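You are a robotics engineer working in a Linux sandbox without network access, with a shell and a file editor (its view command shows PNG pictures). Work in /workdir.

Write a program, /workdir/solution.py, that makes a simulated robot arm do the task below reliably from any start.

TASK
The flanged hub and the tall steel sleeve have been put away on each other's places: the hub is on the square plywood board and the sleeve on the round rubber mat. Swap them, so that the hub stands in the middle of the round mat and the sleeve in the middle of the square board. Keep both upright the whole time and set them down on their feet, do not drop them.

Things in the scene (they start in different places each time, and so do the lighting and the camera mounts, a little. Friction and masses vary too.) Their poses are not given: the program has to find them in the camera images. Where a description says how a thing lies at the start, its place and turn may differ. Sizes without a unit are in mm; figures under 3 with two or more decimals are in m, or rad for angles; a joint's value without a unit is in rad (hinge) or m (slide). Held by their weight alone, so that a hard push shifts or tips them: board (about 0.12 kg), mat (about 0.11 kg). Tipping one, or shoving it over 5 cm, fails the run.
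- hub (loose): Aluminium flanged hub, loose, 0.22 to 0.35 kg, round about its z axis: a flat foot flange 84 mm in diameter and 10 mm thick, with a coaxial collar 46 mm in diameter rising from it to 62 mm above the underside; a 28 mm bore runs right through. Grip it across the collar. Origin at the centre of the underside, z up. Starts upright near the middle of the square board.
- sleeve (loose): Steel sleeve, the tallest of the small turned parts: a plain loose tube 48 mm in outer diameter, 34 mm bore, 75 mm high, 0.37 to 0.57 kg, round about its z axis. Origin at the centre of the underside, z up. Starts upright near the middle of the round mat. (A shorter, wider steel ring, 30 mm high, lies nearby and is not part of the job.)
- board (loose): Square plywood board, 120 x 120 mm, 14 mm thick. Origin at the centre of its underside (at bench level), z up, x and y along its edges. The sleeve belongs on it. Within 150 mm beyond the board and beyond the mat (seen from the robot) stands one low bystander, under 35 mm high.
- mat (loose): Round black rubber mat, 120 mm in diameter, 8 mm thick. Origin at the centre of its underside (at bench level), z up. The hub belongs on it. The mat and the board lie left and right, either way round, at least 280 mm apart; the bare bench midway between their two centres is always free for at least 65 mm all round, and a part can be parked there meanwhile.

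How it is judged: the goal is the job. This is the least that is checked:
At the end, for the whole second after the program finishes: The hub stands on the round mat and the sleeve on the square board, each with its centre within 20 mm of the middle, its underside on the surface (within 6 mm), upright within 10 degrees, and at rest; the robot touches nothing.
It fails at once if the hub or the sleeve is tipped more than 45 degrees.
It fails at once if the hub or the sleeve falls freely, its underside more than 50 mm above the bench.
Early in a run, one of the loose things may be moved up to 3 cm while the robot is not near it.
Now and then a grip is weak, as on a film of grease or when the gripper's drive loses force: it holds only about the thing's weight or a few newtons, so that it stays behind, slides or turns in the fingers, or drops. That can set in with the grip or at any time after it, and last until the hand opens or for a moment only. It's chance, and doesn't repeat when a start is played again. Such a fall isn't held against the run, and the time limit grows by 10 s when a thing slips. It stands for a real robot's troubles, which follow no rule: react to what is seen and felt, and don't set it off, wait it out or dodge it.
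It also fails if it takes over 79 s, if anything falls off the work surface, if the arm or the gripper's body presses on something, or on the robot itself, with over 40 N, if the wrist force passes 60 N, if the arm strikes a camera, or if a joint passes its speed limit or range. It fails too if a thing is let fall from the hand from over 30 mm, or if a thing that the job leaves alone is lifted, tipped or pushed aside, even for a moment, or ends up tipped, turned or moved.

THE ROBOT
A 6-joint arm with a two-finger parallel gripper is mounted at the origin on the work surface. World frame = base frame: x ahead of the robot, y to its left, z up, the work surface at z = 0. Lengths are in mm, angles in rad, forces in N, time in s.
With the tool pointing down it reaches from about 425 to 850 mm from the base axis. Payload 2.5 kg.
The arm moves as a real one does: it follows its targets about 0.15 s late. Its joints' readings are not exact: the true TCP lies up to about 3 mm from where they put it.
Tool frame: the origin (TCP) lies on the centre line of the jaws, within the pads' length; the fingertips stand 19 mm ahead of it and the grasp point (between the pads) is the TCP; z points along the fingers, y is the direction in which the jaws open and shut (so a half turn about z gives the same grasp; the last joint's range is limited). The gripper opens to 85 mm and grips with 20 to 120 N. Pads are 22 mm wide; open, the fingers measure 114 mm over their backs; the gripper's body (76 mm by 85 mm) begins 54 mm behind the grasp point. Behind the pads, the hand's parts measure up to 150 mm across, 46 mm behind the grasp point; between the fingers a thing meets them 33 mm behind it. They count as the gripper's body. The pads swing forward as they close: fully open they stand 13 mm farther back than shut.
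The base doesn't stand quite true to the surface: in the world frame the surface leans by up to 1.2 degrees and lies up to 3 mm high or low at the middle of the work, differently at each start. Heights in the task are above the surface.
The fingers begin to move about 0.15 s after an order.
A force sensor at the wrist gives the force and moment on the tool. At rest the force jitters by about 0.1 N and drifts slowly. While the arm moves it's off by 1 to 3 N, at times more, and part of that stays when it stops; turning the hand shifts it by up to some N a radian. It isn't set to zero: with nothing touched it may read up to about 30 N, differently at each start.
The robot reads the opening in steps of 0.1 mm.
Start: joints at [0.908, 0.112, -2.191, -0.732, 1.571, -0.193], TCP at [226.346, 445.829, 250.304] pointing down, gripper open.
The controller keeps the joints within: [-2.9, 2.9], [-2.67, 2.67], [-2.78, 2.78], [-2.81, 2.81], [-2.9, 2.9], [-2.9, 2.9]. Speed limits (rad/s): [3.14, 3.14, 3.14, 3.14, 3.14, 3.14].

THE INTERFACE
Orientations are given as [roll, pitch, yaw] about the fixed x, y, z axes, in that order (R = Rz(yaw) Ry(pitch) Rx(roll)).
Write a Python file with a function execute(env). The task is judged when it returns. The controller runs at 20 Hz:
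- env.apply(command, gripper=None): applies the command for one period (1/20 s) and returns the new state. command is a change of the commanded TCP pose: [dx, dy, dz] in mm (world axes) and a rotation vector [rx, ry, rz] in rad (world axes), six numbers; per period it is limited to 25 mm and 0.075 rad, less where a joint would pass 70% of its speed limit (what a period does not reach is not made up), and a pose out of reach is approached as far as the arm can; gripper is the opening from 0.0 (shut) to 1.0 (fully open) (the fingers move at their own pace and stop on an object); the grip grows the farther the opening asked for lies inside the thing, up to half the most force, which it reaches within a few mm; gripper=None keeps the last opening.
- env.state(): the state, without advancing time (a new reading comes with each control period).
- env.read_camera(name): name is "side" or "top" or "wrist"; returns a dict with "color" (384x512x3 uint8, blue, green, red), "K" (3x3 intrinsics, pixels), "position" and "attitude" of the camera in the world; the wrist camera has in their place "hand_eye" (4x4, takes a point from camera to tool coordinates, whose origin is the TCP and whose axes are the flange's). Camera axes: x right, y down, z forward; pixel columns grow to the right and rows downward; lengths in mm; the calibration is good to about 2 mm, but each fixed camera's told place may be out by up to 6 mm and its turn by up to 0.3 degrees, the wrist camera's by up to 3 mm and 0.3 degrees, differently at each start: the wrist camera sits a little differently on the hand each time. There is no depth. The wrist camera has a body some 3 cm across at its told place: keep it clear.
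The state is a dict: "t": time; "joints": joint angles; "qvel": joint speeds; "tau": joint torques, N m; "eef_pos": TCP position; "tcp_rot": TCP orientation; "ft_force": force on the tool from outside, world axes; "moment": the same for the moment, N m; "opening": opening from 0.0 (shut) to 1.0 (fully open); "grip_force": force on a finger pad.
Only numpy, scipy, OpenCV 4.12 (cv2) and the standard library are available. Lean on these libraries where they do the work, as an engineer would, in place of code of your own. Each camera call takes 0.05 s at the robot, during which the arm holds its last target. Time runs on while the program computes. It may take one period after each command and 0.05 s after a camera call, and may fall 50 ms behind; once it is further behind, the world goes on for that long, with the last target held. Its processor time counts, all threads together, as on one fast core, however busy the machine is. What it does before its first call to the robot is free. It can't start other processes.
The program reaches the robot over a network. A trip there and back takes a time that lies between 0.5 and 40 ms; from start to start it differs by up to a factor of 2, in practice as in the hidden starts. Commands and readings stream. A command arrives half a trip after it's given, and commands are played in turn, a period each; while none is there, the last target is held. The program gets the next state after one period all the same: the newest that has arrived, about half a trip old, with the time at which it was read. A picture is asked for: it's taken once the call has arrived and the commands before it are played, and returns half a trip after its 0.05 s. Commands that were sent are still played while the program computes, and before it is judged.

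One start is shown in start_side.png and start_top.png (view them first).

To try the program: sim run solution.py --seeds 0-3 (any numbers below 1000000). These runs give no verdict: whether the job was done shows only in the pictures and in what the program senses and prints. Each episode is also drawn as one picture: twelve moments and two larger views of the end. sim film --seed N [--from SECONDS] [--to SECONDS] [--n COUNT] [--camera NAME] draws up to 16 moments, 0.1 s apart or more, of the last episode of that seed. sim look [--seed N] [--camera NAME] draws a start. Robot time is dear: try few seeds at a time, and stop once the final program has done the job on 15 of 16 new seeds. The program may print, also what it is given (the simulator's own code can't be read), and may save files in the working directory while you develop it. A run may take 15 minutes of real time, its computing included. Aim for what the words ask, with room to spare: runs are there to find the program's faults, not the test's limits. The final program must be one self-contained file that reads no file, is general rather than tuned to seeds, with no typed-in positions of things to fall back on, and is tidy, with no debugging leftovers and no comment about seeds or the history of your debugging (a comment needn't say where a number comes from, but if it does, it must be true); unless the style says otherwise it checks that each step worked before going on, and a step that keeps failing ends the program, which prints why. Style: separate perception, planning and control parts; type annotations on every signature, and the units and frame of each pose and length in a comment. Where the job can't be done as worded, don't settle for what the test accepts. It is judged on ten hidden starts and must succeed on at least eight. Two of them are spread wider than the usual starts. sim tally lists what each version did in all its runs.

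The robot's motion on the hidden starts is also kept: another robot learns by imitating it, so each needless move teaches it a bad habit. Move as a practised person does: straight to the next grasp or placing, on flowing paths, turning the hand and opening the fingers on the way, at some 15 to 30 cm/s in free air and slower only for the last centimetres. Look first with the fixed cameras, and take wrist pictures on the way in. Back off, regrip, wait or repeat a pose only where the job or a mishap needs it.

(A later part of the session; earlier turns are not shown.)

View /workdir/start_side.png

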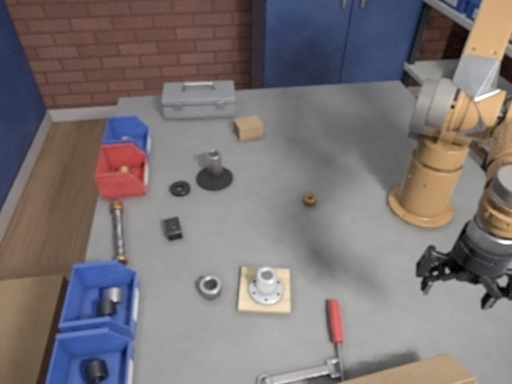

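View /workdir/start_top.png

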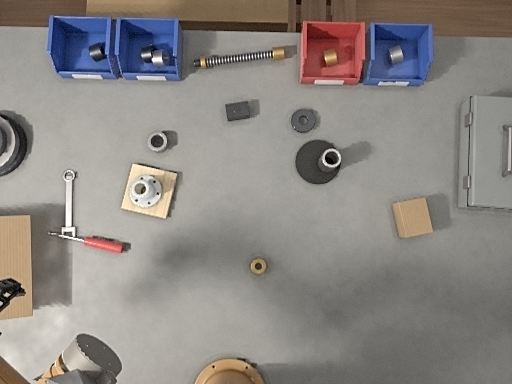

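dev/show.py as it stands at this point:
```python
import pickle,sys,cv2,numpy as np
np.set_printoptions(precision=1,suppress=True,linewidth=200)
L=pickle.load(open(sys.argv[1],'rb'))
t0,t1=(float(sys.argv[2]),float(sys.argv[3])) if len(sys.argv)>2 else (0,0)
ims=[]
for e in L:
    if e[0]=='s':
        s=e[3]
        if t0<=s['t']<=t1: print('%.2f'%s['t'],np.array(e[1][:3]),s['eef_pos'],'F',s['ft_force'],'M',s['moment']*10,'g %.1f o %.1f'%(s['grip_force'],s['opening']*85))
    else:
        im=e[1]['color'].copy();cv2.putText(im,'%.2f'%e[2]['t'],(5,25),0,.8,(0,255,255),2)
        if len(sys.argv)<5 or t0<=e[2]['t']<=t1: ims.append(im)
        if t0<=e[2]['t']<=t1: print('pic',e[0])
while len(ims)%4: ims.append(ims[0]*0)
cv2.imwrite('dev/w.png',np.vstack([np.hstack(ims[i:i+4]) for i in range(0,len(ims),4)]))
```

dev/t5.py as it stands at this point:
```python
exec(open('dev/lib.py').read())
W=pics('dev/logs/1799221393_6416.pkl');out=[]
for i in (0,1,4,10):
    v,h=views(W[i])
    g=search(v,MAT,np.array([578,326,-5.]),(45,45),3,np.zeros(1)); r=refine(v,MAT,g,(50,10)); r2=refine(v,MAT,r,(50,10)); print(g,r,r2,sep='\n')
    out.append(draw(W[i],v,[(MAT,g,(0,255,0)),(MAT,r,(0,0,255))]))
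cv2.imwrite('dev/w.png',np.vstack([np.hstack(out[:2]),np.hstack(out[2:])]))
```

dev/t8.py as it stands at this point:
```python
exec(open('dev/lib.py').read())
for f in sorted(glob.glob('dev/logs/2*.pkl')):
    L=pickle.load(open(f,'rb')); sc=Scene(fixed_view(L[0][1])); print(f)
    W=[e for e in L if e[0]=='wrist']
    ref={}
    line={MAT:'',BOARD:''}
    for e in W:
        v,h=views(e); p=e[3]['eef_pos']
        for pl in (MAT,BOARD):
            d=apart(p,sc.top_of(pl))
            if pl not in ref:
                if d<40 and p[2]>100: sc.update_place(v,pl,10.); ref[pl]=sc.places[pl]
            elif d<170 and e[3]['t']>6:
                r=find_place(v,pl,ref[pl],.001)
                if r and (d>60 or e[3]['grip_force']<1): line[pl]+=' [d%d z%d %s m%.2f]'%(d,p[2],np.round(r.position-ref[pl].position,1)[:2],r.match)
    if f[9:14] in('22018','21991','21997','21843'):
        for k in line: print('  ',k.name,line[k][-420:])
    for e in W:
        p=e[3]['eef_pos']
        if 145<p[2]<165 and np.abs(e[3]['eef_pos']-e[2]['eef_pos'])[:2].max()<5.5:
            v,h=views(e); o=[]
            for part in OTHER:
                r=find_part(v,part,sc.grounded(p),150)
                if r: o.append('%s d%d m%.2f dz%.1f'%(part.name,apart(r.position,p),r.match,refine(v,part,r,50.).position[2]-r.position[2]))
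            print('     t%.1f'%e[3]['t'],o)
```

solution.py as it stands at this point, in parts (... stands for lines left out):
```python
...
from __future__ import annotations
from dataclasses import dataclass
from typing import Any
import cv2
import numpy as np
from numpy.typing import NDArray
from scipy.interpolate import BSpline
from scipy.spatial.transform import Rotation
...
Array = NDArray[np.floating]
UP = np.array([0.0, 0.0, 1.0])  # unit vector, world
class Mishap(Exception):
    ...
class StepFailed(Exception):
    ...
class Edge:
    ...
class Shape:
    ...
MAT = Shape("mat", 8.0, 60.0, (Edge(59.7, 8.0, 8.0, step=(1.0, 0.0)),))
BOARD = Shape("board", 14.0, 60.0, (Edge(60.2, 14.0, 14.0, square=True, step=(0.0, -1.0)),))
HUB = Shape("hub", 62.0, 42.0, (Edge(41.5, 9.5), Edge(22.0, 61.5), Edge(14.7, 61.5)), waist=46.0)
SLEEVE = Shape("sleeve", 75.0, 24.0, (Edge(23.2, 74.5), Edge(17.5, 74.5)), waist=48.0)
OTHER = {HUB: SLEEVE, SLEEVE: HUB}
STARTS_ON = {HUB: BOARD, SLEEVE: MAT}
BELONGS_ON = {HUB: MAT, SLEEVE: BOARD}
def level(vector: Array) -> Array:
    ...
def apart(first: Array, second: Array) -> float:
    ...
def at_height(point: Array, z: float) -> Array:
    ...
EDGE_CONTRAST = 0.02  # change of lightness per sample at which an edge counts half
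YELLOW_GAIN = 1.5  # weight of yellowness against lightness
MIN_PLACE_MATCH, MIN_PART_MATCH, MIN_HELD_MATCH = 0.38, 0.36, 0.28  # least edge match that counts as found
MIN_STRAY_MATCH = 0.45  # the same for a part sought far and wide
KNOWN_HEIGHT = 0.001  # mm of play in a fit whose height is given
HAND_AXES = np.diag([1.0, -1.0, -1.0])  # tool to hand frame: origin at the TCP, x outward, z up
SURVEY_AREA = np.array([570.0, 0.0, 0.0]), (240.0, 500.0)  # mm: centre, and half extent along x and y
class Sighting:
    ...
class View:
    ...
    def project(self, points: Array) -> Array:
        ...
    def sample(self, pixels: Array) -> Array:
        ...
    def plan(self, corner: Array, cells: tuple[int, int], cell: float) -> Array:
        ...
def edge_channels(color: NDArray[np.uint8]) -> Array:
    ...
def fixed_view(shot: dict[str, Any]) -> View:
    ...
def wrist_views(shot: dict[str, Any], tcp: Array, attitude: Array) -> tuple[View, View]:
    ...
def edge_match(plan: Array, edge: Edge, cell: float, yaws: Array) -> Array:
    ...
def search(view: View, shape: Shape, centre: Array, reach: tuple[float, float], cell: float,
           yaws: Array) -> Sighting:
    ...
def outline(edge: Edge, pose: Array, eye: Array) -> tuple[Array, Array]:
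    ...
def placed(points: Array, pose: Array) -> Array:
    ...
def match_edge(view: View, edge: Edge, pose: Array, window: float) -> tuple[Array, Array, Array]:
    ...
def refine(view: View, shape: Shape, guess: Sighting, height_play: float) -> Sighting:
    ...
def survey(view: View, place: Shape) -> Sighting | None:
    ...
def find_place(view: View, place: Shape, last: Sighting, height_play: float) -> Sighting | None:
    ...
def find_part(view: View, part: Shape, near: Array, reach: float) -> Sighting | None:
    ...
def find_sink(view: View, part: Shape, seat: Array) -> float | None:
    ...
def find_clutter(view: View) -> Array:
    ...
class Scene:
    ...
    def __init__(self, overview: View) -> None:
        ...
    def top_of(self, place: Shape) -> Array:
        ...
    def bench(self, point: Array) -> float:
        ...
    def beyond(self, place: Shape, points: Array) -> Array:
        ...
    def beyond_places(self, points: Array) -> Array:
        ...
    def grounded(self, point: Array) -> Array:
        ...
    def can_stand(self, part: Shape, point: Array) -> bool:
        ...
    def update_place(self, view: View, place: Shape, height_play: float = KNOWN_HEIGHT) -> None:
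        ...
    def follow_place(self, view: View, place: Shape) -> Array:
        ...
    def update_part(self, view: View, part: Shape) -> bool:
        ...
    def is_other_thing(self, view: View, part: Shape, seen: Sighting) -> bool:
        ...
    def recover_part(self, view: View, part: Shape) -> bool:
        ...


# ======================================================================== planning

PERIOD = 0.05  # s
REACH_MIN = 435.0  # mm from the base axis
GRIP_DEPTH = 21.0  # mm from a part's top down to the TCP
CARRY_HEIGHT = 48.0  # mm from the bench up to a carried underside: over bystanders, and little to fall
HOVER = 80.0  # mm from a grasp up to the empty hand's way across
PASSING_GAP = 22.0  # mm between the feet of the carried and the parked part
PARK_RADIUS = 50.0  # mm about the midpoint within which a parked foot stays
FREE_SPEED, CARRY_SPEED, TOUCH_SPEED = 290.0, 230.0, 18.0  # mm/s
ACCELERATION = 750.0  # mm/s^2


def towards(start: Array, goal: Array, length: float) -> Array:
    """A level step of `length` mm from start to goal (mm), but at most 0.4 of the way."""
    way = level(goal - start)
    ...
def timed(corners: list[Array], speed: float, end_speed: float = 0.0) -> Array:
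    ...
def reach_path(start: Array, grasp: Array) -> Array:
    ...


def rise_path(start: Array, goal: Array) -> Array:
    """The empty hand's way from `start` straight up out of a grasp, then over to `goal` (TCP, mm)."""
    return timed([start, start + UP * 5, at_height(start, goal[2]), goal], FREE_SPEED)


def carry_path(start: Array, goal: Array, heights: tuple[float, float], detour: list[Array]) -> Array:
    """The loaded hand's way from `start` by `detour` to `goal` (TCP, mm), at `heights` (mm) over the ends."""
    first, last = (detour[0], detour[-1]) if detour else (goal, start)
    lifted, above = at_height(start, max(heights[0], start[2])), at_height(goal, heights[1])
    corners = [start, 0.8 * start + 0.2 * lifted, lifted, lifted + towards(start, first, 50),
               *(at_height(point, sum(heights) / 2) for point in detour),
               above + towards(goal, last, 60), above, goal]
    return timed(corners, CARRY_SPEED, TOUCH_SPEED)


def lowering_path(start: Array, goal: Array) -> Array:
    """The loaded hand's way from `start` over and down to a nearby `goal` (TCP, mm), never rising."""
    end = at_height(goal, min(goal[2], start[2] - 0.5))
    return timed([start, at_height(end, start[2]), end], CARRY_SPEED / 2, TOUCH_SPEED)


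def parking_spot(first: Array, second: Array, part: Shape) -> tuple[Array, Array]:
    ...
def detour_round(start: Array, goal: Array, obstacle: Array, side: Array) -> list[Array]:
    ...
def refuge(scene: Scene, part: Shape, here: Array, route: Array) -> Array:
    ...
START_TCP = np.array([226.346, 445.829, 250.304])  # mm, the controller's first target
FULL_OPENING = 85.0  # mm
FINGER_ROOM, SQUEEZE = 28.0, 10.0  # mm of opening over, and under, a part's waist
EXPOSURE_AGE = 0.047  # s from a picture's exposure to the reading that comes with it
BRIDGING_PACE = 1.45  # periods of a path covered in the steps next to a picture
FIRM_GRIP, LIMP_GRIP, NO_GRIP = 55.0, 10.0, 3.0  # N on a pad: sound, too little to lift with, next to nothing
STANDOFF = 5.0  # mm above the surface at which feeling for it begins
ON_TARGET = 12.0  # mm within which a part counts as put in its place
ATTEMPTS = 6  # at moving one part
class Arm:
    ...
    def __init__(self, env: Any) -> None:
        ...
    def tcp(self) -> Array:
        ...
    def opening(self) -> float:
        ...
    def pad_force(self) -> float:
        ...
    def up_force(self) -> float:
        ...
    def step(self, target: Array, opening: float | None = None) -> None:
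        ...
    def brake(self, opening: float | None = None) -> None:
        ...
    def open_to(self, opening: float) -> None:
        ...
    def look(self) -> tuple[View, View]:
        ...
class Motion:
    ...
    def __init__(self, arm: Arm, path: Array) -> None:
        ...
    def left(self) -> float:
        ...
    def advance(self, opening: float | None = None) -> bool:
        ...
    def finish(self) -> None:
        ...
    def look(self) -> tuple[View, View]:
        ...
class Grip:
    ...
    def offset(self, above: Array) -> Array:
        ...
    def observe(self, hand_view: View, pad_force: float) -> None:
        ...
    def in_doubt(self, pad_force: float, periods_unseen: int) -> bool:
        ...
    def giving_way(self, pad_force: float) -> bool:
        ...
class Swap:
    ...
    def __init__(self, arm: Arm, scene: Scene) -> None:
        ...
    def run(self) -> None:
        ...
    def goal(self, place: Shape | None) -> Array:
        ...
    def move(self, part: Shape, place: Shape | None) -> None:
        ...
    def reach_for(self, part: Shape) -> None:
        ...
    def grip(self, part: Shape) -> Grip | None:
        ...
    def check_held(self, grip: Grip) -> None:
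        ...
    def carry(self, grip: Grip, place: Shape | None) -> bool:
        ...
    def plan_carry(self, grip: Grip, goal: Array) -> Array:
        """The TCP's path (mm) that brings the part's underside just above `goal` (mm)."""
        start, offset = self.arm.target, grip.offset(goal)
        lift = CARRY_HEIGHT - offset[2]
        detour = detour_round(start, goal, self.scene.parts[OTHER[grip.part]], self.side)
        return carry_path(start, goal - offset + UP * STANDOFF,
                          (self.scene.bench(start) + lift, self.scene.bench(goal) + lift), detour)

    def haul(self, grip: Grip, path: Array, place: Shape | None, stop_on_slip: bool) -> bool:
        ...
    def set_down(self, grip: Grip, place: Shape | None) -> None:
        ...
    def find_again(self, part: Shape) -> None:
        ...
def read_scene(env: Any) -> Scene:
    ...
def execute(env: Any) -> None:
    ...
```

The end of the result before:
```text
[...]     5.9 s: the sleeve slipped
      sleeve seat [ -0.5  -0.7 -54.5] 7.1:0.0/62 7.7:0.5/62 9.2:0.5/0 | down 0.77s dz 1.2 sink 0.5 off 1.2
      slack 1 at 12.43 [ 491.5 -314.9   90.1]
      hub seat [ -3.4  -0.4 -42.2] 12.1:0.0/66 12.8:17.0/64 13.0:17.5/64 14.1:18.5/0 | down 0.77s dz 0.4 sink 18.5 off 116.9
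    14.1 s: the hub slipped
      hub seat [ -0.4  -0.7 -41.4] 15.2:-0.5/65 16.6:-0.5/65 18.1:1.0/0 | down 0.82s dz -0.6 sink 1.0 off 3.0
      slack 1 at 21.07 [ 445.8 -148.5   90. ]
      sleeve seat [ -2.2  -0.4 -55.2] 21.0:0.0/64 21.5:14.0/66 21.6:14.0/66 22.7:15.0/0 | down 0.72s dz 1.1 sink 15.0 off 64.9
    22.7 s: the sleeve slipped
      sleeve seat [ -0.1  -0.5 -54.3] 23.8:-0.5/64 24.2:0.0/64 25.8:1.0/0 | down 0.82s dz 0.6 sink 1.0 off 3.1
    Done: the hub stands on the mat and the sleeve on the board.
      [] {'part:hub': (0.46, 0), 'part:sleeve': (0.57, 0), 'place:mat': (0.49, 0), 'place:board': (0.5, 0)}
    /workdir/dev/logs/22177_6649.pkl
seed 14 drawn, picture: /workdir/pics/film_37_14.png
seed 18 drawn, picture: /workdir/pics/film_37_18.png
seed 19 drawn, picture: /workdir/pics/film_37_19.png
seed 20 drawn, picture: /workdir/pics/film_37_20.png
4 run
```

```bash
cd /workdir; python3 dev/show.py dev/logs/22139_6647.pkl 3.9 5.2; python3 dev/show.py dev/logs/22139_6647.pkl 3.9 9 x >/dev/null; cp dev/w.png dev/w19.png;python3 dev/show.py dev/logs/22181_6652.pkl 11.6 18.3 x | head -20; sim film --seed 19 --from 3.9 --to 5.0 --n 12
```

View /workdir/dev/w19.png

View /workdir/dev/w.png

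```text
3.93 [  1.5 -11.3   0.1] [588.  152.  100.6] F [-3.1 -6.9  1. ] M [0.6 0.7 1.1] g 62.2 o 46.0
3.98 [  2.2 -16.4   0.1] [589.5 140.7 100.6] F [-3.4 -5.3  1.5] M [0.6 0.6 1.1] g 62.2 o 46.0
pic wrist
4.10 [  2.2 -16.4  -0.1] [593.7 113.  101.4] F [-2.1 -9.2  4.7] M [-0.6  0.9  1.1] g 0.0 o 48.1
4.15 [ 1.3 -9.8  0. ] [595.8 104.4 102.6] F [-1.6 -6.8  7.1] M [0.2 0.5 1.1] g 0.0 o 48.2
4.20 [ 0.5 -4.1  0. ] [596.7  97.7 102.8] F [-3.1 -2.8  6.5] M [2.3 1.2 1. ] g 0.0 o 48.2
4.25 [0. 0. 0.] [598.   86.8 102.6] F [-2.8 -7.1  6.6] M [-0.2  0.8  1. ] g 0.0 o 44.7
pic wrist
4.37 [0.  0.  0.7] [599.8  73.  102.7] F [-2.1 -7.3  7.4] M [-0.1  0.9  1.2] g 0.4 o 38.0
4.42 [0. 0. 0.] [599.7  72.  102.5] F [-2.2 -7.3  6.9] M [-0.6  0.7  1.1] g 0.2 o 38.0
4.47 [0. 0. 0.] [599.7  71.9 102.6] F [-2.4 -6.9  6.6] M [-0.6  0.8  1.1] g 0.2 o 38.0
4.52 [0.  0.  0.8] [599.8  72.2 103. ] F [-2.2 -6.5  6.7] M [0.6 0.9 1.1] g 0.0 o 41.5
4.57 [ 0.  -0.   2.4] [599.9  72.2 103.3] F [-2.3 -6.4  6.8] M [0.6 0.8 1.1] g 0.0 o 48.7
4.62 [0. 0. 4.] [599.9  72.1 103.6] F [-2.  -6.6  6.4] M [0.5 0.9 1.1] g 0.0 o 56.1
4.67 [0.  0.  5.6] [599.5  72.2 104.4] F [-2.2 -6.6  6. ] M [0.7 0.9 1. ] g 0.0 o 63.3
4.72 [0.  0.  7.2] [599.1  72.2 106.4] F [-2.3 -7.1  6.1] M [0.6 0.9 1.1] g 0.0 o 70.3
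4.77 [0.  0.  8.8] [598.8  72.1 110.2] F [-1.8 -6.9  5.1] M [0.4 0.8 1.2] g 0.0 o 75.5
4.82 [0.  0.1 8.8] [598.4  72.2 115.4] F [-2.8 -6.7  5.3] M [0.6 0.9 1.2] g 0.0 o 75.9
4.87 [0.  0.3 7.2] [598.3  72.2 122.3] F [-3.6 -6.8  5.3] M [0.6 1.  1.2] g 0.0 o 75.9
4.92 [0.  0.6 5.5] [598.6  72.2 130.7] F [-3.  -7.3  6.6] M [0.6 1.  1.1] g 0.0 o 75.9
4.97 [0.  0.9 3.9] [599.3  72.2 139.3] F [-1.8 -6.8  6.3] M [0.6 0.8 1.1] g 0.0 o 75.9
5.02 [0.  1.3 2. ] [599.8  72.1 146.9] F [-2.6 -6.9  5.8] M [0.5 0.8 1.2] g 0.0 o 75.9
5.07 [0.  0.7 0.2] [600.1  72.3 152.8] F [-2.1 -7.8  7. ] M [0.3 0.8 1.1] g 0.0 o 75.9
pic wrist
5.17 [0.  0.  0.8] [600.1  74.4 159. ] F [-2.2 -7.   7.1] M [0.7 0.9 1.2] g 0.0 o 75.9
11.61 [ 2.1 11.1 -0. ] [ 568.1 -216.4   89.1] F [-1.3 -4.4 -1.2] M [-0.8  0.3  1.1] g 61.6 o 44.8
11.66 [ 2.1 11.1 -0. ] [ 569.9 -207.4   89.8] F [-1.7 -5.7 -0.5] M [-0.7 -0.2  1.1] g 61.6 o 44.8
11.71 [ 2.1 11.1 -0. ] [ 571.5 -197.2   89.7] F [-1.5 -4.8  0.5] M [-0.2  0.3  1.1] g 0.0 o 46.8
11.76 [1.3 6.7 0. ] [ 573.9 -186.5   90.2] F [-1.3 -4.   1.6] M [-0.2  0.1  1.3] g 0.0 o 47.0
11.81 [0.5 2.8 0. ] [ 576.1 -176.2   90.6] F [-2.4 -5.1 -0.5] M [-0.2  1.6  1.4] g 0.5 o 47.0
11.86 [0. 0. 0.] [ 577.8 -166.4   90.3] F [-2.3 -2.1  0.2] M [ 1.7 -0.4  1.2] g 0.0 o 47.0
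pic wrist
11.97 [-0.1 -0.7 -0. ] [ 579.5 -157.3   90.3] F [-2.  -4.7  2. ] M [-1.7  1.1  1.3] g 61.2 o 41.8
12.03 [-0.1 -0.4  0. ] [ 579.6 -156.8   90.3] F [-1.6 -4.8 -0.4] M [ 0.6 -0.4  1.3] g 60.8 o 41.8
12.07 [-0.  -0.2  0. ] [ 579.6 -156.8   90.3] F [-1.6 -4.6 -0.5] M [ 1.6 -0.2  1.2] g 60.8 o 41.8
12.12 [0. 0. 0.] [ 579.6 -156.8   90.3] F [-1.6 -4.6 -0.4] M [ 1.5 -0.   1.2] g 60.9 o 41.8
12.18 [-0.   0.   0.8] [ 579.3 -157.1   90.1] F [-2.2 -4.9 -0.4] M [0.  0.4 1.3] g 0.0 o 46.5
12.22 [ 0.  -0.   2.5] [ 579.5 -157.7   90.5] F [-2.2 -5.6  0.6] M [-0.5  0.2  1.3] g 0.0 o 53.7
12.28 [0.  0.  4.1] [ 579.6 -157.9   91.1] F [-1.8 -5.4 -0.2] M [-0.1  0.   1.3] g 0.0 o 61.0
12.32 [0.  0.  5.8] [ 579.4 -157.9   92.3] F [-2.  -5.2 -0.8] M [-0.1  0.   1.2] g 0.0 o 68.1
12.38 [0.  0.  7.5] [ 579.3 -158.    94.9] F [-2.1 -5.  -0.9] M [-0.1  0.1  1.3] g 0.0 o 73.6
12.43 [0.  0.  9.1] [ 579.1 -157.9   99.1] F [-2.7 -4.2 -0.2] M [-0.   0.1  1.2] g 0.0 o 74.0
12.47 [ 0.   0.  10.4] [ 579.  -157.8  105. ] F [-2.2 -4.9 -1. ] M [-0.1  0.   1.2] g 0.0 o 74.0
12.53 [0.  0.  9.1] [ 578.8 -157.7  112.5] F [-2.3 -5.6 -1. ] M [-0.1  0.   1.3] g 0.0 o 74.0
12.57 [0.  0.1 7.5] [ 578.6 -157.6  121.2] F [-2.3 -5.5 -1.4] M [-0.1  0.2  1.2] g 0.0 o 74.0
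picture: /workdir/pics/part_0_19.png
Exception ignored on flushing sys.stdout:
BrokenPipeError: [Errno 32] Broken pipe
```

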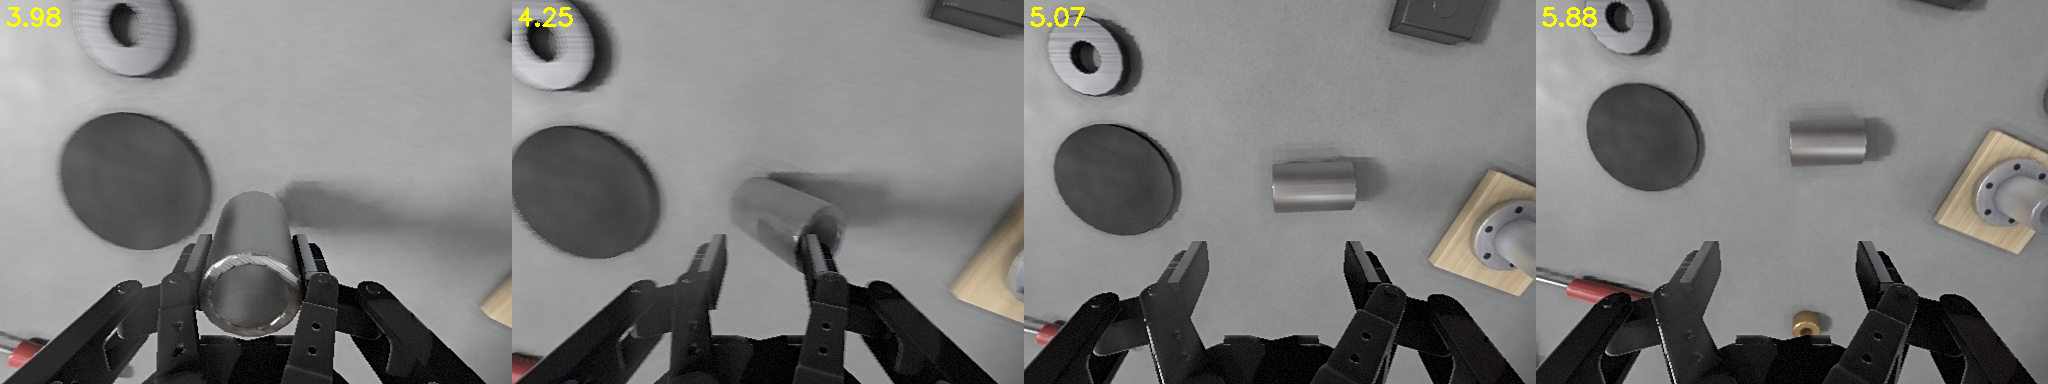

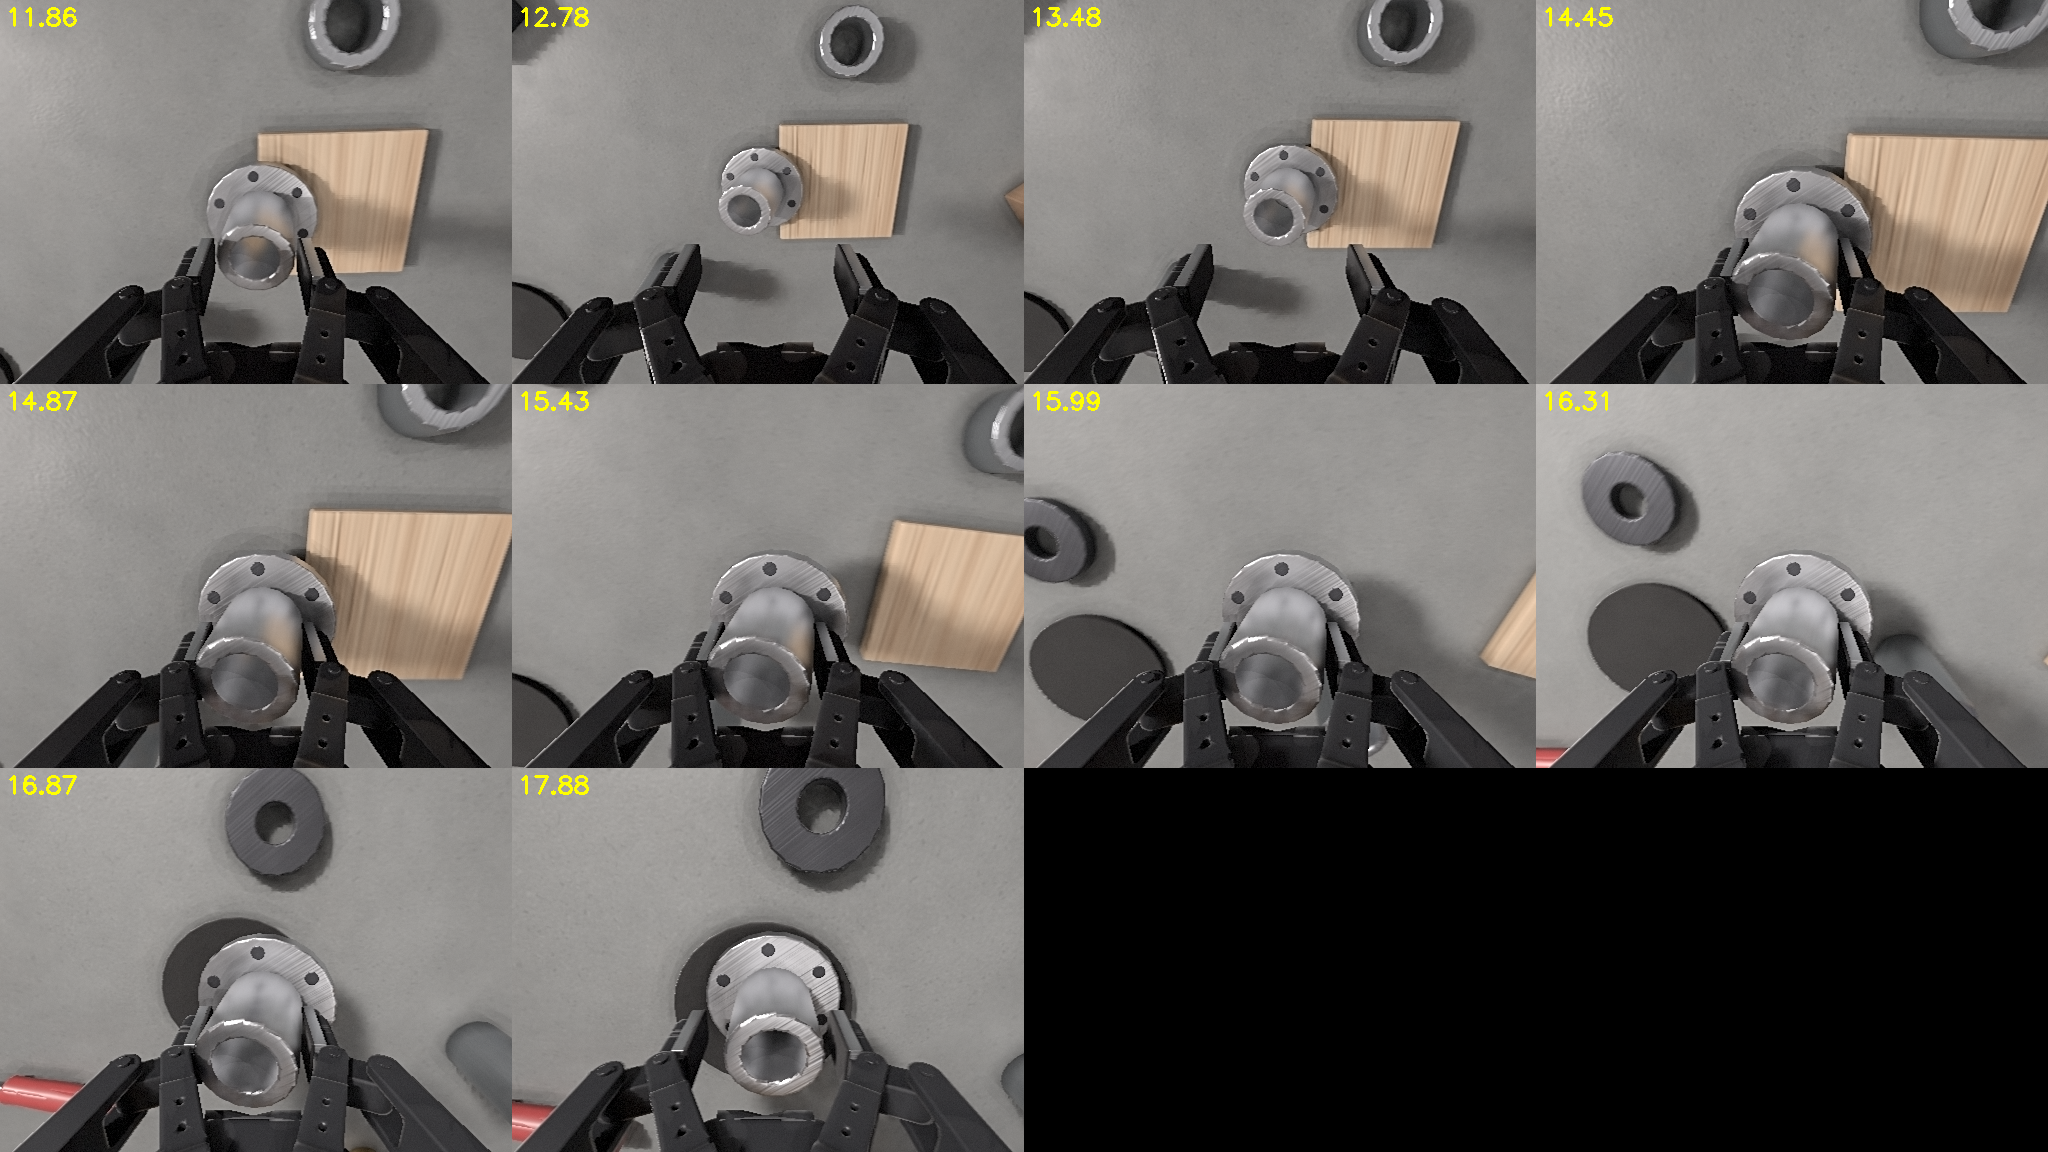

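```bash
cd /workdir; python3 - <<'E'
s=open('solution.py').read()
def rep(a,b):
    global s
    assert s.count(a)==1,(s.count(a),a); s=s.replace(a,b)
rep("FREE_SPEED, CARRY_SPEED, TOUCH_SPEED = 290.0, 230.0, 18.0  # mm/s","FREE_SPEED, LOWERING_SPEED, TOUCH_SPEED = 290.0, 110.0, 18.0  # mm/s\nCARRY_SPEED = {HUB: 230.0, SLEEVE: 170.0}  # mm/s; the tall sleeve would topple from a fast fall")
rep("CARRY_SPEED / 2","LOWERING_SPEED")
rep("def carry_path(start: Array, goal: Array, heights","def carry_path(part: Shape, start: Array, goal: Array, heights")
rep("timed(corners, CARRY_SPEED, TOUCH","timed(corners, CARRY_SPEED[part], TOUCH")
rep("return carry_path(start,","return carry_path(grip.part, start,")
rep("CARRY_HEIGHT = 48.0","CARRY_HEIGHT = 47.0")
open('solution.py','w').write(s)
E
cat > dev/t10.py <<'E'
exec(open('dev/lib.py').read())
for f in sorted(glob.glob('dev/logs/2*.pkl')):
    L=pickle.load(open(f,'rb')); sc=Scene(fixed_view(L[0][1])); o=[]
    for part,pl in STARTS_ON.items():
        p0,q0=sc.parts[part].copy(),sc.top_of(pl)
        for e in [e for e in L if e[0]=='wrist']:
            p=e[3]['eef_pos']
            if apart(p,q0)<70 and p[2]>105:
                sc.update_part(views(e)[0],part); o.append('%s %d %s %d z%.1f'%(part.name,apart(p0,sc.parts[part]),pl.name,apart(q0,sc.top_of(pl)),sc.places[pl].position[2])); break
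    print(f,o)
E
python3 dev/t10.py; sed -n '/^# =* planning/,$p' solution.py; awk 'length>120' solution.py
```

```text
dev/logs/21700_8881.pkl ['hub 5 board 5 z-5.7', 'sleeve 4 mat 6 z-3.5']
dev/logs/21703_8886.pkl ['hub 4 board 5 z-4.9', 'sleeve 5 mat 6 z-2.9']
dev/logs/21704_8887.pkl ['hub 2 board 3 z-6.0', 'sleeve 1 mat 2 z0.8']
dev/logs/21720_8884.pkl ['hub 6 board 5 z1.0', 'sleeve 5 mat 2 z-5.3']
dev/logs/21836_15200.pkl ['hub 3 board 4 z-2.7', 'sleeve 2 mat 3 z4.7']
dev/logs/21841_15202.pkl ['hub 7 board 7 z-2.6', 'sleeve 6 mat 4 z-5.4']
dev/logs/21843_15203.pkl ['hub 4 board 5 z-3.5', 'sleeve 7 mat 7 z-3.0']
dev/logs/21852_15201.pkl ['hub 2 board 3 z3.4', 'sleeve 2 mat 2 z1.7']
dev/logs/21903_22228.pkl ['hub 0 board 1 z-0.8', 'sleeve 4 mat 5 z-1.7']
dev/logs/21903_22231.pkl ['hub 6 board 7 z-1.2', 'sleeve 1 mat 3 z-6.9']
dev/logs/21903_22234.pkl ['hub 6 board 7 z-1.7', 'sleeve 7 mat 6 z-0.6']
dev/logs/21923_22233.pkl ['hub 8 board 9 z-9.9', 'sleeve 6 mat 8 z-8.0']
dev/logs/21989_29504.pkl ['sleeve 5 mat 4 z-3.9']
dev/logs/21991_29507.pkl ['hub 7 board 7 z1.8', 'sleeve 6 mat 8 z-2.4']
dev/logs/21997_29509.pkl ['hub 7 board 8 z4.6', 'sleeve 9 mat 11 z-1.7']
dev/logs/22018_29508.pkl ['hub 2 board 2 z0.4', 'sleeve 2 mat 3 z-9.7']
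dev/logs/22139_6647.pkl ['sleeve 6 mat 3 z-0.8']
dev/logs/22153_6645.pkl ['hub 3 board 3 z-0.8', 'sleeve 5 mat 4 z-3.6']
dev/logs/22177_6649.pkl ['hub 5 board 5 z1.9', 'sleeve 1 mat 4 z-4.5']
dev/logs/22181_6652.pkl ['hub 4 board 3 z0.4', 'sleeve 3 mat 2 z0.8']
# ======================================================================== planning

PERIOD = 0.05  # s
REACH_MIN = 435.0  # mm from the base axis
GRIP_DEPTH = 21.0  # mm from a part's top down to the TCP
CARRY_HEIGHT = 47.0  # mm from the bench up to a carried underside: over bystanders, and little to fall
HOVER = 80.0  # mm from a grasp up to the empty hand's way across
PASSING_GAP = 22.0  # mm between the feet of the carried and the parked part
PARK_RADIUS = 50.0  # mm about the midpoint within which a parked foot stays
FREE_SPEED, LOWERING_SPEED, TOUCH_SPEED = 290.0, 110.0, 18.0  # mm/s
CARRY_SPEED = {HUB: 230.0, SLEEVE: 170.0}  # mm/s; the tall sleeve would topple from a fast fall
ACCELERATION = 750.0  # mm/s^2


def towards(start: Array, goal: Array, length: float) -> Array:
    """A level step of `length` mm from start to goal (mm), but at most 0.4 of the way."""
    way = level(goal - start)
    return way * min(0.4, length / max(float(np.linalg.norm(way)), 1e-6))


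def timed(corners: list[Array], speed: float, end_speed: float = 0.0) -> Array:
    """One TCP position (mm) per period along a smooth curve guided by `corners` (mm); speeds in mm/s."""
    knots = np.concatenate([[0, 0], np.linspace(0, 1, len(corners) - 1), [1, 1]])
    curve = BSpline(knots, np.array(corners), 2)(np.linspace(0, 1, 400))
    travelled = np.append(0, np.cumsum(np.linalg.norm(np.diff(curve, axis=0), axis=1) + 1e-6))
    arc = np.linspace(0, travelled[-1], 300)
    points = np.column_stack([np.interp(arc, travelled, axis) for axis in curve.T])
    bend = np.linalg.norm(np.gradient(np.gradient(points, arc, axis=0), arc, axis=0), axis=1)
    cap = np.minimum(speed ** 2, ACCELERATION / (bend + 1e-9))  # squared speeds
    cap[0], cap[-1] = 0.0, end_speed ** 2
    speeds = np.sqrt((cap + 2 * ACCELERATION * np.abs(arc[:, None] - arc)).min(axis=1))
    times = np.append(0, np.cumsum(2 * np.diff(arc) / (speeds[1:] + speeds[:-1])))
    ticks = np.linspace(0, times[-1], int(np.ceil(times[-1] / PERIOD)) + 1)[1:]
    return np.column_stack([np.interp(ticks, times, axis) for axis in points.T])


def reach_path(start: Array, grasp: Array) -> Array:
    """The empty hand's way from `start` up, across and down to `grasp` (TCP, mm)."""
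    if apart(start, grasp) < 8:
        return timed([start, at_height(grasp, (start[2] + grasp[2]) / 2), grasp], FREE_SPEED)
    above = grasp + UP * HOVER
    if start[2] > above[2] - 10:  # already clear of the parts: keep the height while leaving the start
        corners = [start, start + 0.5 * level(grasp - start)]
    else:
        above[2] = max(above[2], start[2] + HOVER)
        lifted = at_height(start, above[2])
        corners = [start, start + UP * 5, lifted, lifted + towards(start, grasp, 90)]
    return timed([*corners, above + towards(grasp, start, 90), above, grasp + UP * 5, grasp], FREE_SPEED)


def rise_path(start: Array, goal: Array) -> Array:
    """The empty hand's way from `start` straight up out of a grasp, then over to `goal` (TCP, mm)."""
    return timed([start, start + UP * 5, at_height(start, goal[2]), goal], FREE_SPEED)


def carry_path(part: Shape, start: Array, goal: Array, heights: tuple[float, float], detour: list[Array]) -> Array:
    """The loaded hand's way from `start` by `detour` to `goal` (TCP, mm), at `heights` (mm) over the ends."""
    first, last = (detour[0], detour[-1]) if detour else (goal, start)
    lifted, above = at_height(start, max(heights[0], start[2])), at_height(goal, heights[1])
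    corners = [start, 0.8 * start + 0.2 * lifted, lifted, lifted + towards(start, first, 50),
               *(at_height(point, sum(heights) / 2) for point in detour),
               above + towards(goal, last, 60), above, goal]
    return timed(corners, CARRY_SPEED[part], TOUCH_SPEED)


def lowering_path(start: Array, goal: Array) -> Array:
    """The loaded hand's way from `start` over and down to a nearby `goal` (TCP, mm), never rising."""
    end = at_height(goal, min(goal[2], start[2] - 0.5))
    return timed([start, at_height(end, start[2]), end], LOWERING_SPEED, TOUCH_SPEED)


def parking_spot(first: Array, second: Array, part: Shape) -> tuple[Array, Array]:
    """Where to park between two places (mm), and the unit vector to the side left open for passing."""
    middle = (first + second) / 2
    outward = np.cross(UP, level(second - first))
    outward *= np.sign(outward @ middle) / np.linalg.norm(outward)
    spare = float(np.linalg.norm(level(middle))) - REACH_MIN
    if spare > HUB.foot + SLEEVE.foot + PASSING_GAP + 20:
        return middle + outward * (PARK_RADIUS - part.foot), -outward
    return middle - outward * np.clip(spare, 0.0, PARK_RADIUS - part.foot), outward


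def detour_round(start: Array, goal: Array, obstacle: Array, side: Array) -> list[Array]:
    """Guide points (mm) that take a part past the other one on its `side`; none if the way is clear."""
    way = level(goal - start)
    length = float(np.linalg.norm(way))
    clearance = HUB.foot + SLEEVE.foot + PASSING_GAP
    share = float(np.clip((obstacle - start) @ way / max(length ** 2, 1.0), 0.0, 1.0))
    if share in (0.0, 1.0) or np.linalg.norm(level(start + share * way - obstacle)) > clearance:
        return []
    abreast, along = obstacle + side * clearance, np.cross(UP, side)
    along *= np.sign(along @ way)
    ends = (-min(60.0, 0.5 * share * length), min(60.0, 0.5 * (1 - share) * length))
    return [abreast + along * end for end in ends]


def refuge(scene: Scene, part: Shape, here: Array, route: Array) -> Array:
    """The nearest point (mm) to `here` where a slipping part can stand: there, or on its `route` (mm)."""
    ends = route[[0, -1]]
    for point in sorted([here, *route], key=lambda point: apart(point, here)):
        if min(apart(point, end) for end in ends) < 10 or scene.can_stand(part, point):
            return scene.grounded(point)
    return scene.grounded(ends[-1])


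# ======================================================================== control

START_TCP = np.array([226.346, 445.829, 250.304])  # mm, the controller's first target
FULL_OPENING = 85.0  # mm
FINGER_ROOM, SQUEEZE = 28.0, 10.0  # mm of opening over, and under, a part's waist
EXPOSURE_AGE = 0.047  # s from a picture's exposure to the reading that comes with it
BRIDGING_PACE = 1.45  # periods of a path covered in the steps next to a picture
FIRM_GRIP, LIMP_GRIP, NO_GRIP = 55.0, 10.0, 3.0  # N on a pad: sound, too little to lift with, next to nothing
STANDOFF = 5.0  # mm above the surface at which feeling for it begins
ON_TARGET = 12.0  # mm within which a part counts as put in its place
ATTEMPTS = 6  # at moving one part


class Arm:
    """The robot, its tool pointing down and turning with the base, so that the camera is outboard."""

    def __init__(self, env: Any) -> None:
        self.env = env
        self.state: dict[str, Any] = env.state()
        self.target = START_TCP.copy()  # mm, commanded TCP
        self.stride = np.zeros(3)  # mm, the last period's change of target

    @property
    def tcp(self) -> Array:
        """Measured TCP position, mm."""
        return np.asarray(self.state["eef_pos"])

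    @property
    def opening(self) -> float:
        """Measured opening, mm."""
        return FULL_OPENING * float(self.state["opening"])

    @property
    def pad_force(self) -> float:
        """Force on a finger pad, N."""
        return float(self.state["grip_force"])

    @property
    def up_force(self) -> float:
        """Upward force on the tool, N, with the sensor's unknown offset."""
        return float(self.state["ft_force"][2])

    def step(self, target: Array, opening: float | None = None) -> None:
        """Command the TCP towards `target` (mm) and the fingers to `opening` (mm) for one period."""
        move = target - self.target
        self.stride = move * min(1.0, 24.0 / max(float(np.linalg.norm(move)), 1e-9))
        before, self.target = self.target, self.target + self.stride
        turn = np.arctan2(self.target[1], self.target[0]) - np.arctan2(before[1], before[0])
        self.state = self.env.apply([*self.stride, 0.0, 0.0, turn],
                                    None if opening is None else opening / FULL_OPENING)

    def brake(self, opening: float | None = None) -> None:
        """Stop within three periods, going no lower, while the fingers go to `opening` (mm)."""
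        glide, height = self.stride, max(self.target[2], self.tcp[2])
        for share in (0.6, 0.25, 0.0):
            self.step(at_height(self.target + share * glide, height), opening)

    def open_to(self, opening: float) -> None:
        """Open the fingers to `opening` (mm), waiting only until they are well on their way."""
        for _ in range(30):
            if self.opening > opening - FINGER_ROOM / 2:
                return
            self.step(self.target, opening)
        raise StepFailed("the fingers do not open")

    def look(self) -> tuple[View, View]:
        """One wrist picture, in the world frame and in the hand frame."""
        before = self.env.state()
        shot = self.env.read_camera("wrist")
        self.state = self.env.state()
        share = float(np.clip(1 - EXPOSURE_AGE / max(self.state["t"] - before["t"], 1e-3), 0.0, 1.0))
        tcp = (1 - share) * np.asarray(before["eef_pos"]) + share * self.tcp
        attitude = Rotation.from_euler("xyz", [before["tcp_rot"], self.state["tcp_rot"]]).mean([1 - share, share])
        return wrist_views(shot, tcp, attitude.as_matrix())


class Motion:
    """The arm's run along a timed path, into which corrections are eased on the way."""

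    def __init__(self, arm: Arm, path: Array) -> None:
        self.arm = arm
        self.points = np.vstack([arm.target, path])  # mm, one TCP target per period
        self.lengths = np.append(0.0, np.cumsum(np.linalg.norm(np.diff(self.points, axis=0), axis=1)))  # mm
        self.phase, self.pace = 0.0, 1.0  # periods of the path behind, and to be covered in the next step
        self.aim, self.eased, self.shift = np.zeros((3, 3))  # mm, the correction: wanted, half eased, applied

    @property
    def left(self) -> float:
        """Length of path (mm) still to be commanded."""
        return float(self.lengths[-1] - np.interp(self.phase, np.arange(len(self.lengths)), self.lengths))

    def advance(self, opening: float | None = None) -> bool:
        """Command one period, the fingers going to `opening` (mm); False once the end is reached."""
        settled = np.linalg.norm(self.aim - self.shift) < 1.0 + 0.2 * self.left
        if settled and self.phase >= len(self.points) - 1:
            return False
        if settled:  # a late, large correction is made before going on down
            self.phase, self.pace = self.phase + self.pace, 1.0
        self.eased = self.eased + 0.5 * (self.aim - self.eased)
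        self.shift = self.shift + 0.5 * (self.eased - self.shift)
        point = [np.interp(self.phase, np.arange(len(axis)), axis) for axis in self.points.T]
        self.arm.step(point + self.shift, opening)
        return True

    def finish(self) -> None:
        """Run on to the end of the path."""
        while self.advance():
            pass

    def look(self) -> tuple[View, View]:
        """A wrist picture in passing: longer steps before and after it bridge the hold it costs."""
        self.pace = BRIDGING_PACE
        self.advance()
        self.pace = BRIDGING_PACE
        return self.arm.look()


@dataclass
class Grip:
    """A part in the hand."""
    part: Shape
    seat: Array  # mm, hand frame: the part's underside when the fingers closed
    width: float  # mm, opening when the fingers closed
    empty_force: float  # N, upward force reading without the part
    seen_force: float  # N on a pad at the last picture of the part
    sink: float = 0.0  # mm the part has slid down since the fingers closed
    sliding: bool = False  # whether it slid between the last two pictures

    def offset(self, above: Array) -> Array:
        """From the TCP to the part's underside (mm, world axes), with the hand above a point (mm)."""
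        return Rotation.from_euler("z", np.arctan2(above[1], above[0])).apply(self.seat) - UP * self.sink

    def observe(self, hand_view: View, pad_force: float) -> None:
        """Measure the slide in a wrist picture (hand frame), taken with `pad_force` N on a pad."""
        sink, self.seen_force = find_sink(hand_view, self.part, self.seat), pad_force
        if sink is not None:
            self.sliding, self.sink = sink > self.sink + 2.0, sink

    def in_doubt(self, pad_force: float, periods_unseen: int) -> bool:
        """Whether the feel of the grip (N on a pad) calls for a picture of the part."""
        weak = min(pad_force, self.seen_force) < FIRM_GRIP
        changed = self.sliding or self.seen_force - pad_force > 4.0 or (weak and pad_force - self.seen_force > 4.0)
        return (changed and periods_unseen >= 2) or (pad_force < FIRM_GRIP and periods_unseen >= 10)

    def giving_way(self, pad_force: float) -> bool:
        """Whether the part, with `pad_force` N on a pad, is sliding out or hangs by the fingertips."""
        return self.sink > 22.0 or (self.sliding and (pad_force < FIRM_GRIP or self.sink > 12.0))


class Swap:
    """The job, step by step."""

    def __init__(self, arm: Arm, scene: Scene) -> None:
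        self.arm, self.scene = arm, scene
        self.first = min(scene.parts, key=lambda part: apart(scene.parts[part], arm.tcp))
        self.parking, self.side = parking_spot(scene.top_of(MAT), scene.top_of(BOARD), self.first)  # mm; unit

    def run(self) -> None:
        """Park the nearer part, bring the other to its place, then the parked one, and draw back."""
        second = OTHER[self.first]
        self.move(self.first, None)
        self.move(second, BELONGS_ON[second])
        self.move(self.first, BELONGS_ON[self.first])
        Motion(self.arm, rise_path(self.arm.target, self.arm.target + UP * HOVER)).finish()

    def goal(self, place: Shape | None) -> Array:
        """Where a part's underside is to go (mm): the middle of a place, or the parking spot for None."""
        return self.scene.grounded(self.parking) if place is None else self.scene.top_of(place)

    def move(self, part: Shape, place: Shape | None) -> None:
        """Bring a part to a place (None: the parking spot), until it is seen standing there."""
        for _ in range(ATTEMPTS):
            try:
                self.reach_for(part)
                grip = self.grip(part)
                if grip is None:
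                    trouble = f"the grip on the {part.name} was limp"
                else:
                    slipped = self.carry(grip, place)
                    self.set_down(grip, place)
                    trouble = f"the {part.name} {'slipped' if slipped else 'stood off its mark'}"
            except Mishap as mishap:
                trouble = str(mishap)
                self.find_again(part)
            if apart(self.scene.parts[part], self.goal(place)) < ON_TARGET:
                return
            print(f"{self.arm.state['t']:.1f} s: {trouble}")
        raise StepFailed(f"{ATTEMPTS} tries at moving the {part.name} failed; in the last, {trouble}")

    def reach_for(self, part: Shape) -> None:
        """Bring the open hand round a part, correcting the way by wrist pictures."""
        arm, planned = self.arm, self.scene.parts[part]
        grasp = planned + UP * (part.height - GRIP_DEPTH)
        seen = apart(arm.target, grasp) < 8  # the hand is over it already, having just looked
        looks = [] if seen else [185.0, 72.0] if self.scene.beyond_places(planned) < 0 else [80.0]  # mm to go
        motion = Motion(arm, reach_path(arm.target, grasp))
        while motion.advance(part.waist + FINGER_ROOM):
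            if looks and motion.left < looks[0]:
                seen |= self.scene.update_part(motion.look()[0], part)
                looks = [mark for mark in looks[1:] if mark < motion.left]
                if not (seen or looks):
                    arm.brake()
                    raise Mishap(f"the {part.name} was not where it had been seen")
                motion.aim = self.scene.parts[part] - planned

    def grip(self, part: Shape) -> Grip | None:
        """Close on a part and see how it sits; None, with the fingers open again, if the grip is limp."""
        arm, forces = self.arm, []
        for _ in range(16):
            arm.step(arm.target, part.waist - SQUEEZE)
            if arm.opening > part.waist + 6:
                forces.append(arm.up_force)
            elif arm.pad_force > LIMP_GRIP:
                break
        hand, width, force = arm.look()[1], arm.opening, arm.pad_force
        if abs(width - part.waist) > 5.0:
            arm.step(arm.target, part.waist + FINGER_ROOM)
            arm.open_to(part.waist + FINGER_ROOM)
            raise Mishap(f"the fingers closed to {width:.0f} mm, not on the {part.name}")
        if force < LIMP_GRIP:
            arm.open_to(part.waist + FINGER_ROOM)
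            return None
        seat = UP * (self.scene.parts[part][2] - arm.tcp[2])
        seen = find_part(hand, part, seat, 9.0)
        return Grip(part, seen.position if seen else seat, width, float(np.median(forces or arm.up_force)), force)

    def check_held(self, grip: Grip) -> None:
        """Stop and open the hand if the fingers have closed on nothing."""
        arm = self.arm
        if arm.opening < grip.width - 3.0:
            self.scene.parts[grip.part] = self.scene.grounded(arm.tcp)
            arm.brake(grip.part.waist + FINGER_ROOM)
            raise Mishap(f"the {grip.part.name} slid out of the fingers")

    def carry(self, grip: Grip, place: Shape | None) -> bool:
        """Bring the part over its goal, or, if it slips, over the nearest safe spot; True if it slipped."""
        arm = self.arm
        path = route = self.plan_carry(grip, self.goal(place))
        while True:
            if self.haul(grip, path, place, stop_on_slip=True):
                return False
            arm.brake()
            grip.observe(arm.look()[1], arm.pad_force)
            self.check_held(grip)
            if arm.pad_force < FIRM_GRIP or grip.giving_way(arm.pad_force):
                break
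            path = self.plan_carry(grip, self.goal(place))  # the grip has caught again
        spot = refuge(self.scene, grip.part, arm.target, route)
        if apart(spot, arm.target) < 32:
            path = lowering_path(arm.target, spot + UP * (STANDOFF - grip.offset(spot)[2]))
        else:
            path = self.plan_carry(grip, spot)
        self.haul(grip, path, None, stop_on_slip=False)
        return True

    def plan_carry(self, grip: Grip, goal: Array) -> Array:
        """The TCP's path (mm) that brings the part's underside just above `goal` (mm)."""
        start, offset = self.arm.target, grip.offset(goal)
        lift = CARRY_HEIGHT - offset[2]
        detour = detour_round(start, goal, self.scene.parts[OTHER[grip.part]], self.side)
        return carry_path(grip.part, start, goal - offset + UP * STANDOFF,
                          (self.scene.bench(start) + lift, self.scene.bench(goal) + lift), detour)

    def haul(self, grip: Grip, path: Array, place: Shape | None, stop_on_slip: bool) -> bool:
        """Follow a loaded path (mm), minding the grip and sighting `place` on the way; False if stopped."""
        arm, scene, motion = self.arm, self.scene, Motion(self.arm, path)
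        start_height, start_sink, shift = arm.tcp[2], grip.sink, np.zeros(3)  # mm
        lifted, sighted, unseen = path[:, 2].max() < start_height + 15, False, 0
        while motion.advance():
            self.check_held(grip)
            if stop_on_slip and arm.pad_force < NO_GRIP:
                return False
            landing = motion.left < 40
            if landing and arm.stride[2] < 0 and arm.up_force > grip.empty_force + 12.0:
                break  # the surface came early
            unseen += 1
            lifting = not lifted and arm.tcp[2] > start_height + 2.5
            nearing = lifted and not sighted and motion.left < 130
            in_doubt = grip.in_doubt(arm.pad_force, unseen)
            if not (lifting or nearing or in_doubt):
                continue
            world, hand = arm.look() if in_doubt else motion.look()
            grip.observe(hand, arm.pad_force)
            lifted, sighted, unseen = lifted or lifting, sighted or nearing, 0
            self.check_held(grip)
            if stop_on_slip and not landing and grip.giving_way(arm.pad_force):
                return False
            if nearing and place is not None:
                shift = scene.follow_place(world, place)
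            motion.aim = shift + UP * (grip.sink - start_sink)
            if landing:  # the hand must not draw up again from a part that has landed
                motion.aim[2] = min(motion.aim[2], arm.target[2] - path[-1, 2])
        return True

    def set_down(self, grip: Grip, place: Shape | None) -> None:
        """Lower the part until the surface takes its weight, let go, and see it and `place`."""
        arm, part, forces = self.arm, grip.part, []
        floor = self.scene.grounded(arm.target)[2] - grip.seat[2] - 11.0  # mm, the lowest the TCP may go
        # A weak grip may hide the touch: the part is then pushed back up between the pads.
        while arm.target[2] > floor + (grip.sink if arm.pad_force < FIRM_GRIP else 0.0):
            forces.append(arm.up_force)
            push = arm.up_force - grip.empty_force
            if push > 5.0 or (push > -1.0 and arm.up_force > np.median(forces) + 3.0):
                break
            self.check_held(grip)
            arm.step(arm.target - UP * TOUCH_SPEED * PERIOD)
        arm.step(at_height(arm.target, arm.tcp[2]), part.waist + FINGER_ROOM)
        arm.open_to(part.waist + FINGER_ROOM)
        world, hand = arm.look()
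        grip.observe(hand, arm.pad_force)
        self.scene.parts[part] = arm.tcp + grip.offset(arm.tcp)
        seen = find_part(world, part, self.scene.parts[part], 12.0)
        if seen is None:
            raise Mishap(f"the {part.name} was not seen standing where it was let go")
        self.scene.parts[part] = seen.position
        if place is not None and self.scene.beyond(place, seen.position) < 0:
            self.scene.update_place(world, place)

    def find_again(self, part: Shape) -> None:
        """Rise over the spot where a part was last known, and find it."""
        arm, lost = self.arm, self.scene.parts[part]
        above = at_height(lost, self.scene.bench(lost) + 160.0)
        inward = -level(lost) / np.linalg.norm(level(lost))
        for viewpoint in (above, above + 45.0 * inward + 30.0 * UP):  # the second sees behind the fingers
            Motion(arm, rise_path(arm.target, viewpoint)).finish()
            if self.scene.recover_part(arm.look()[0], part):
                return
        raise StepFailed(f"the {part.name} is not to be found standing upright")


def read_scene(env: Any) -> Scene:
    """The layout from the top camera, or failing that from the side camera."""
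    try:
        return Scene(fixed_view(env.read_camera("top")))
    except StepFailed:
        return Scene(fixed_view(env.read_camera("side")))


def execute(env: Any) -> None:
    """Do the job, or print why it could not be done."""
    try:
        scene = read_scene(env)
        Swap(Arm(env), scene).run()
        print("Done: the hub stands on the mat and the sleeve on the board.")
    except StepFailed as failure:
        print(f"Stopped: {failure}.")
```

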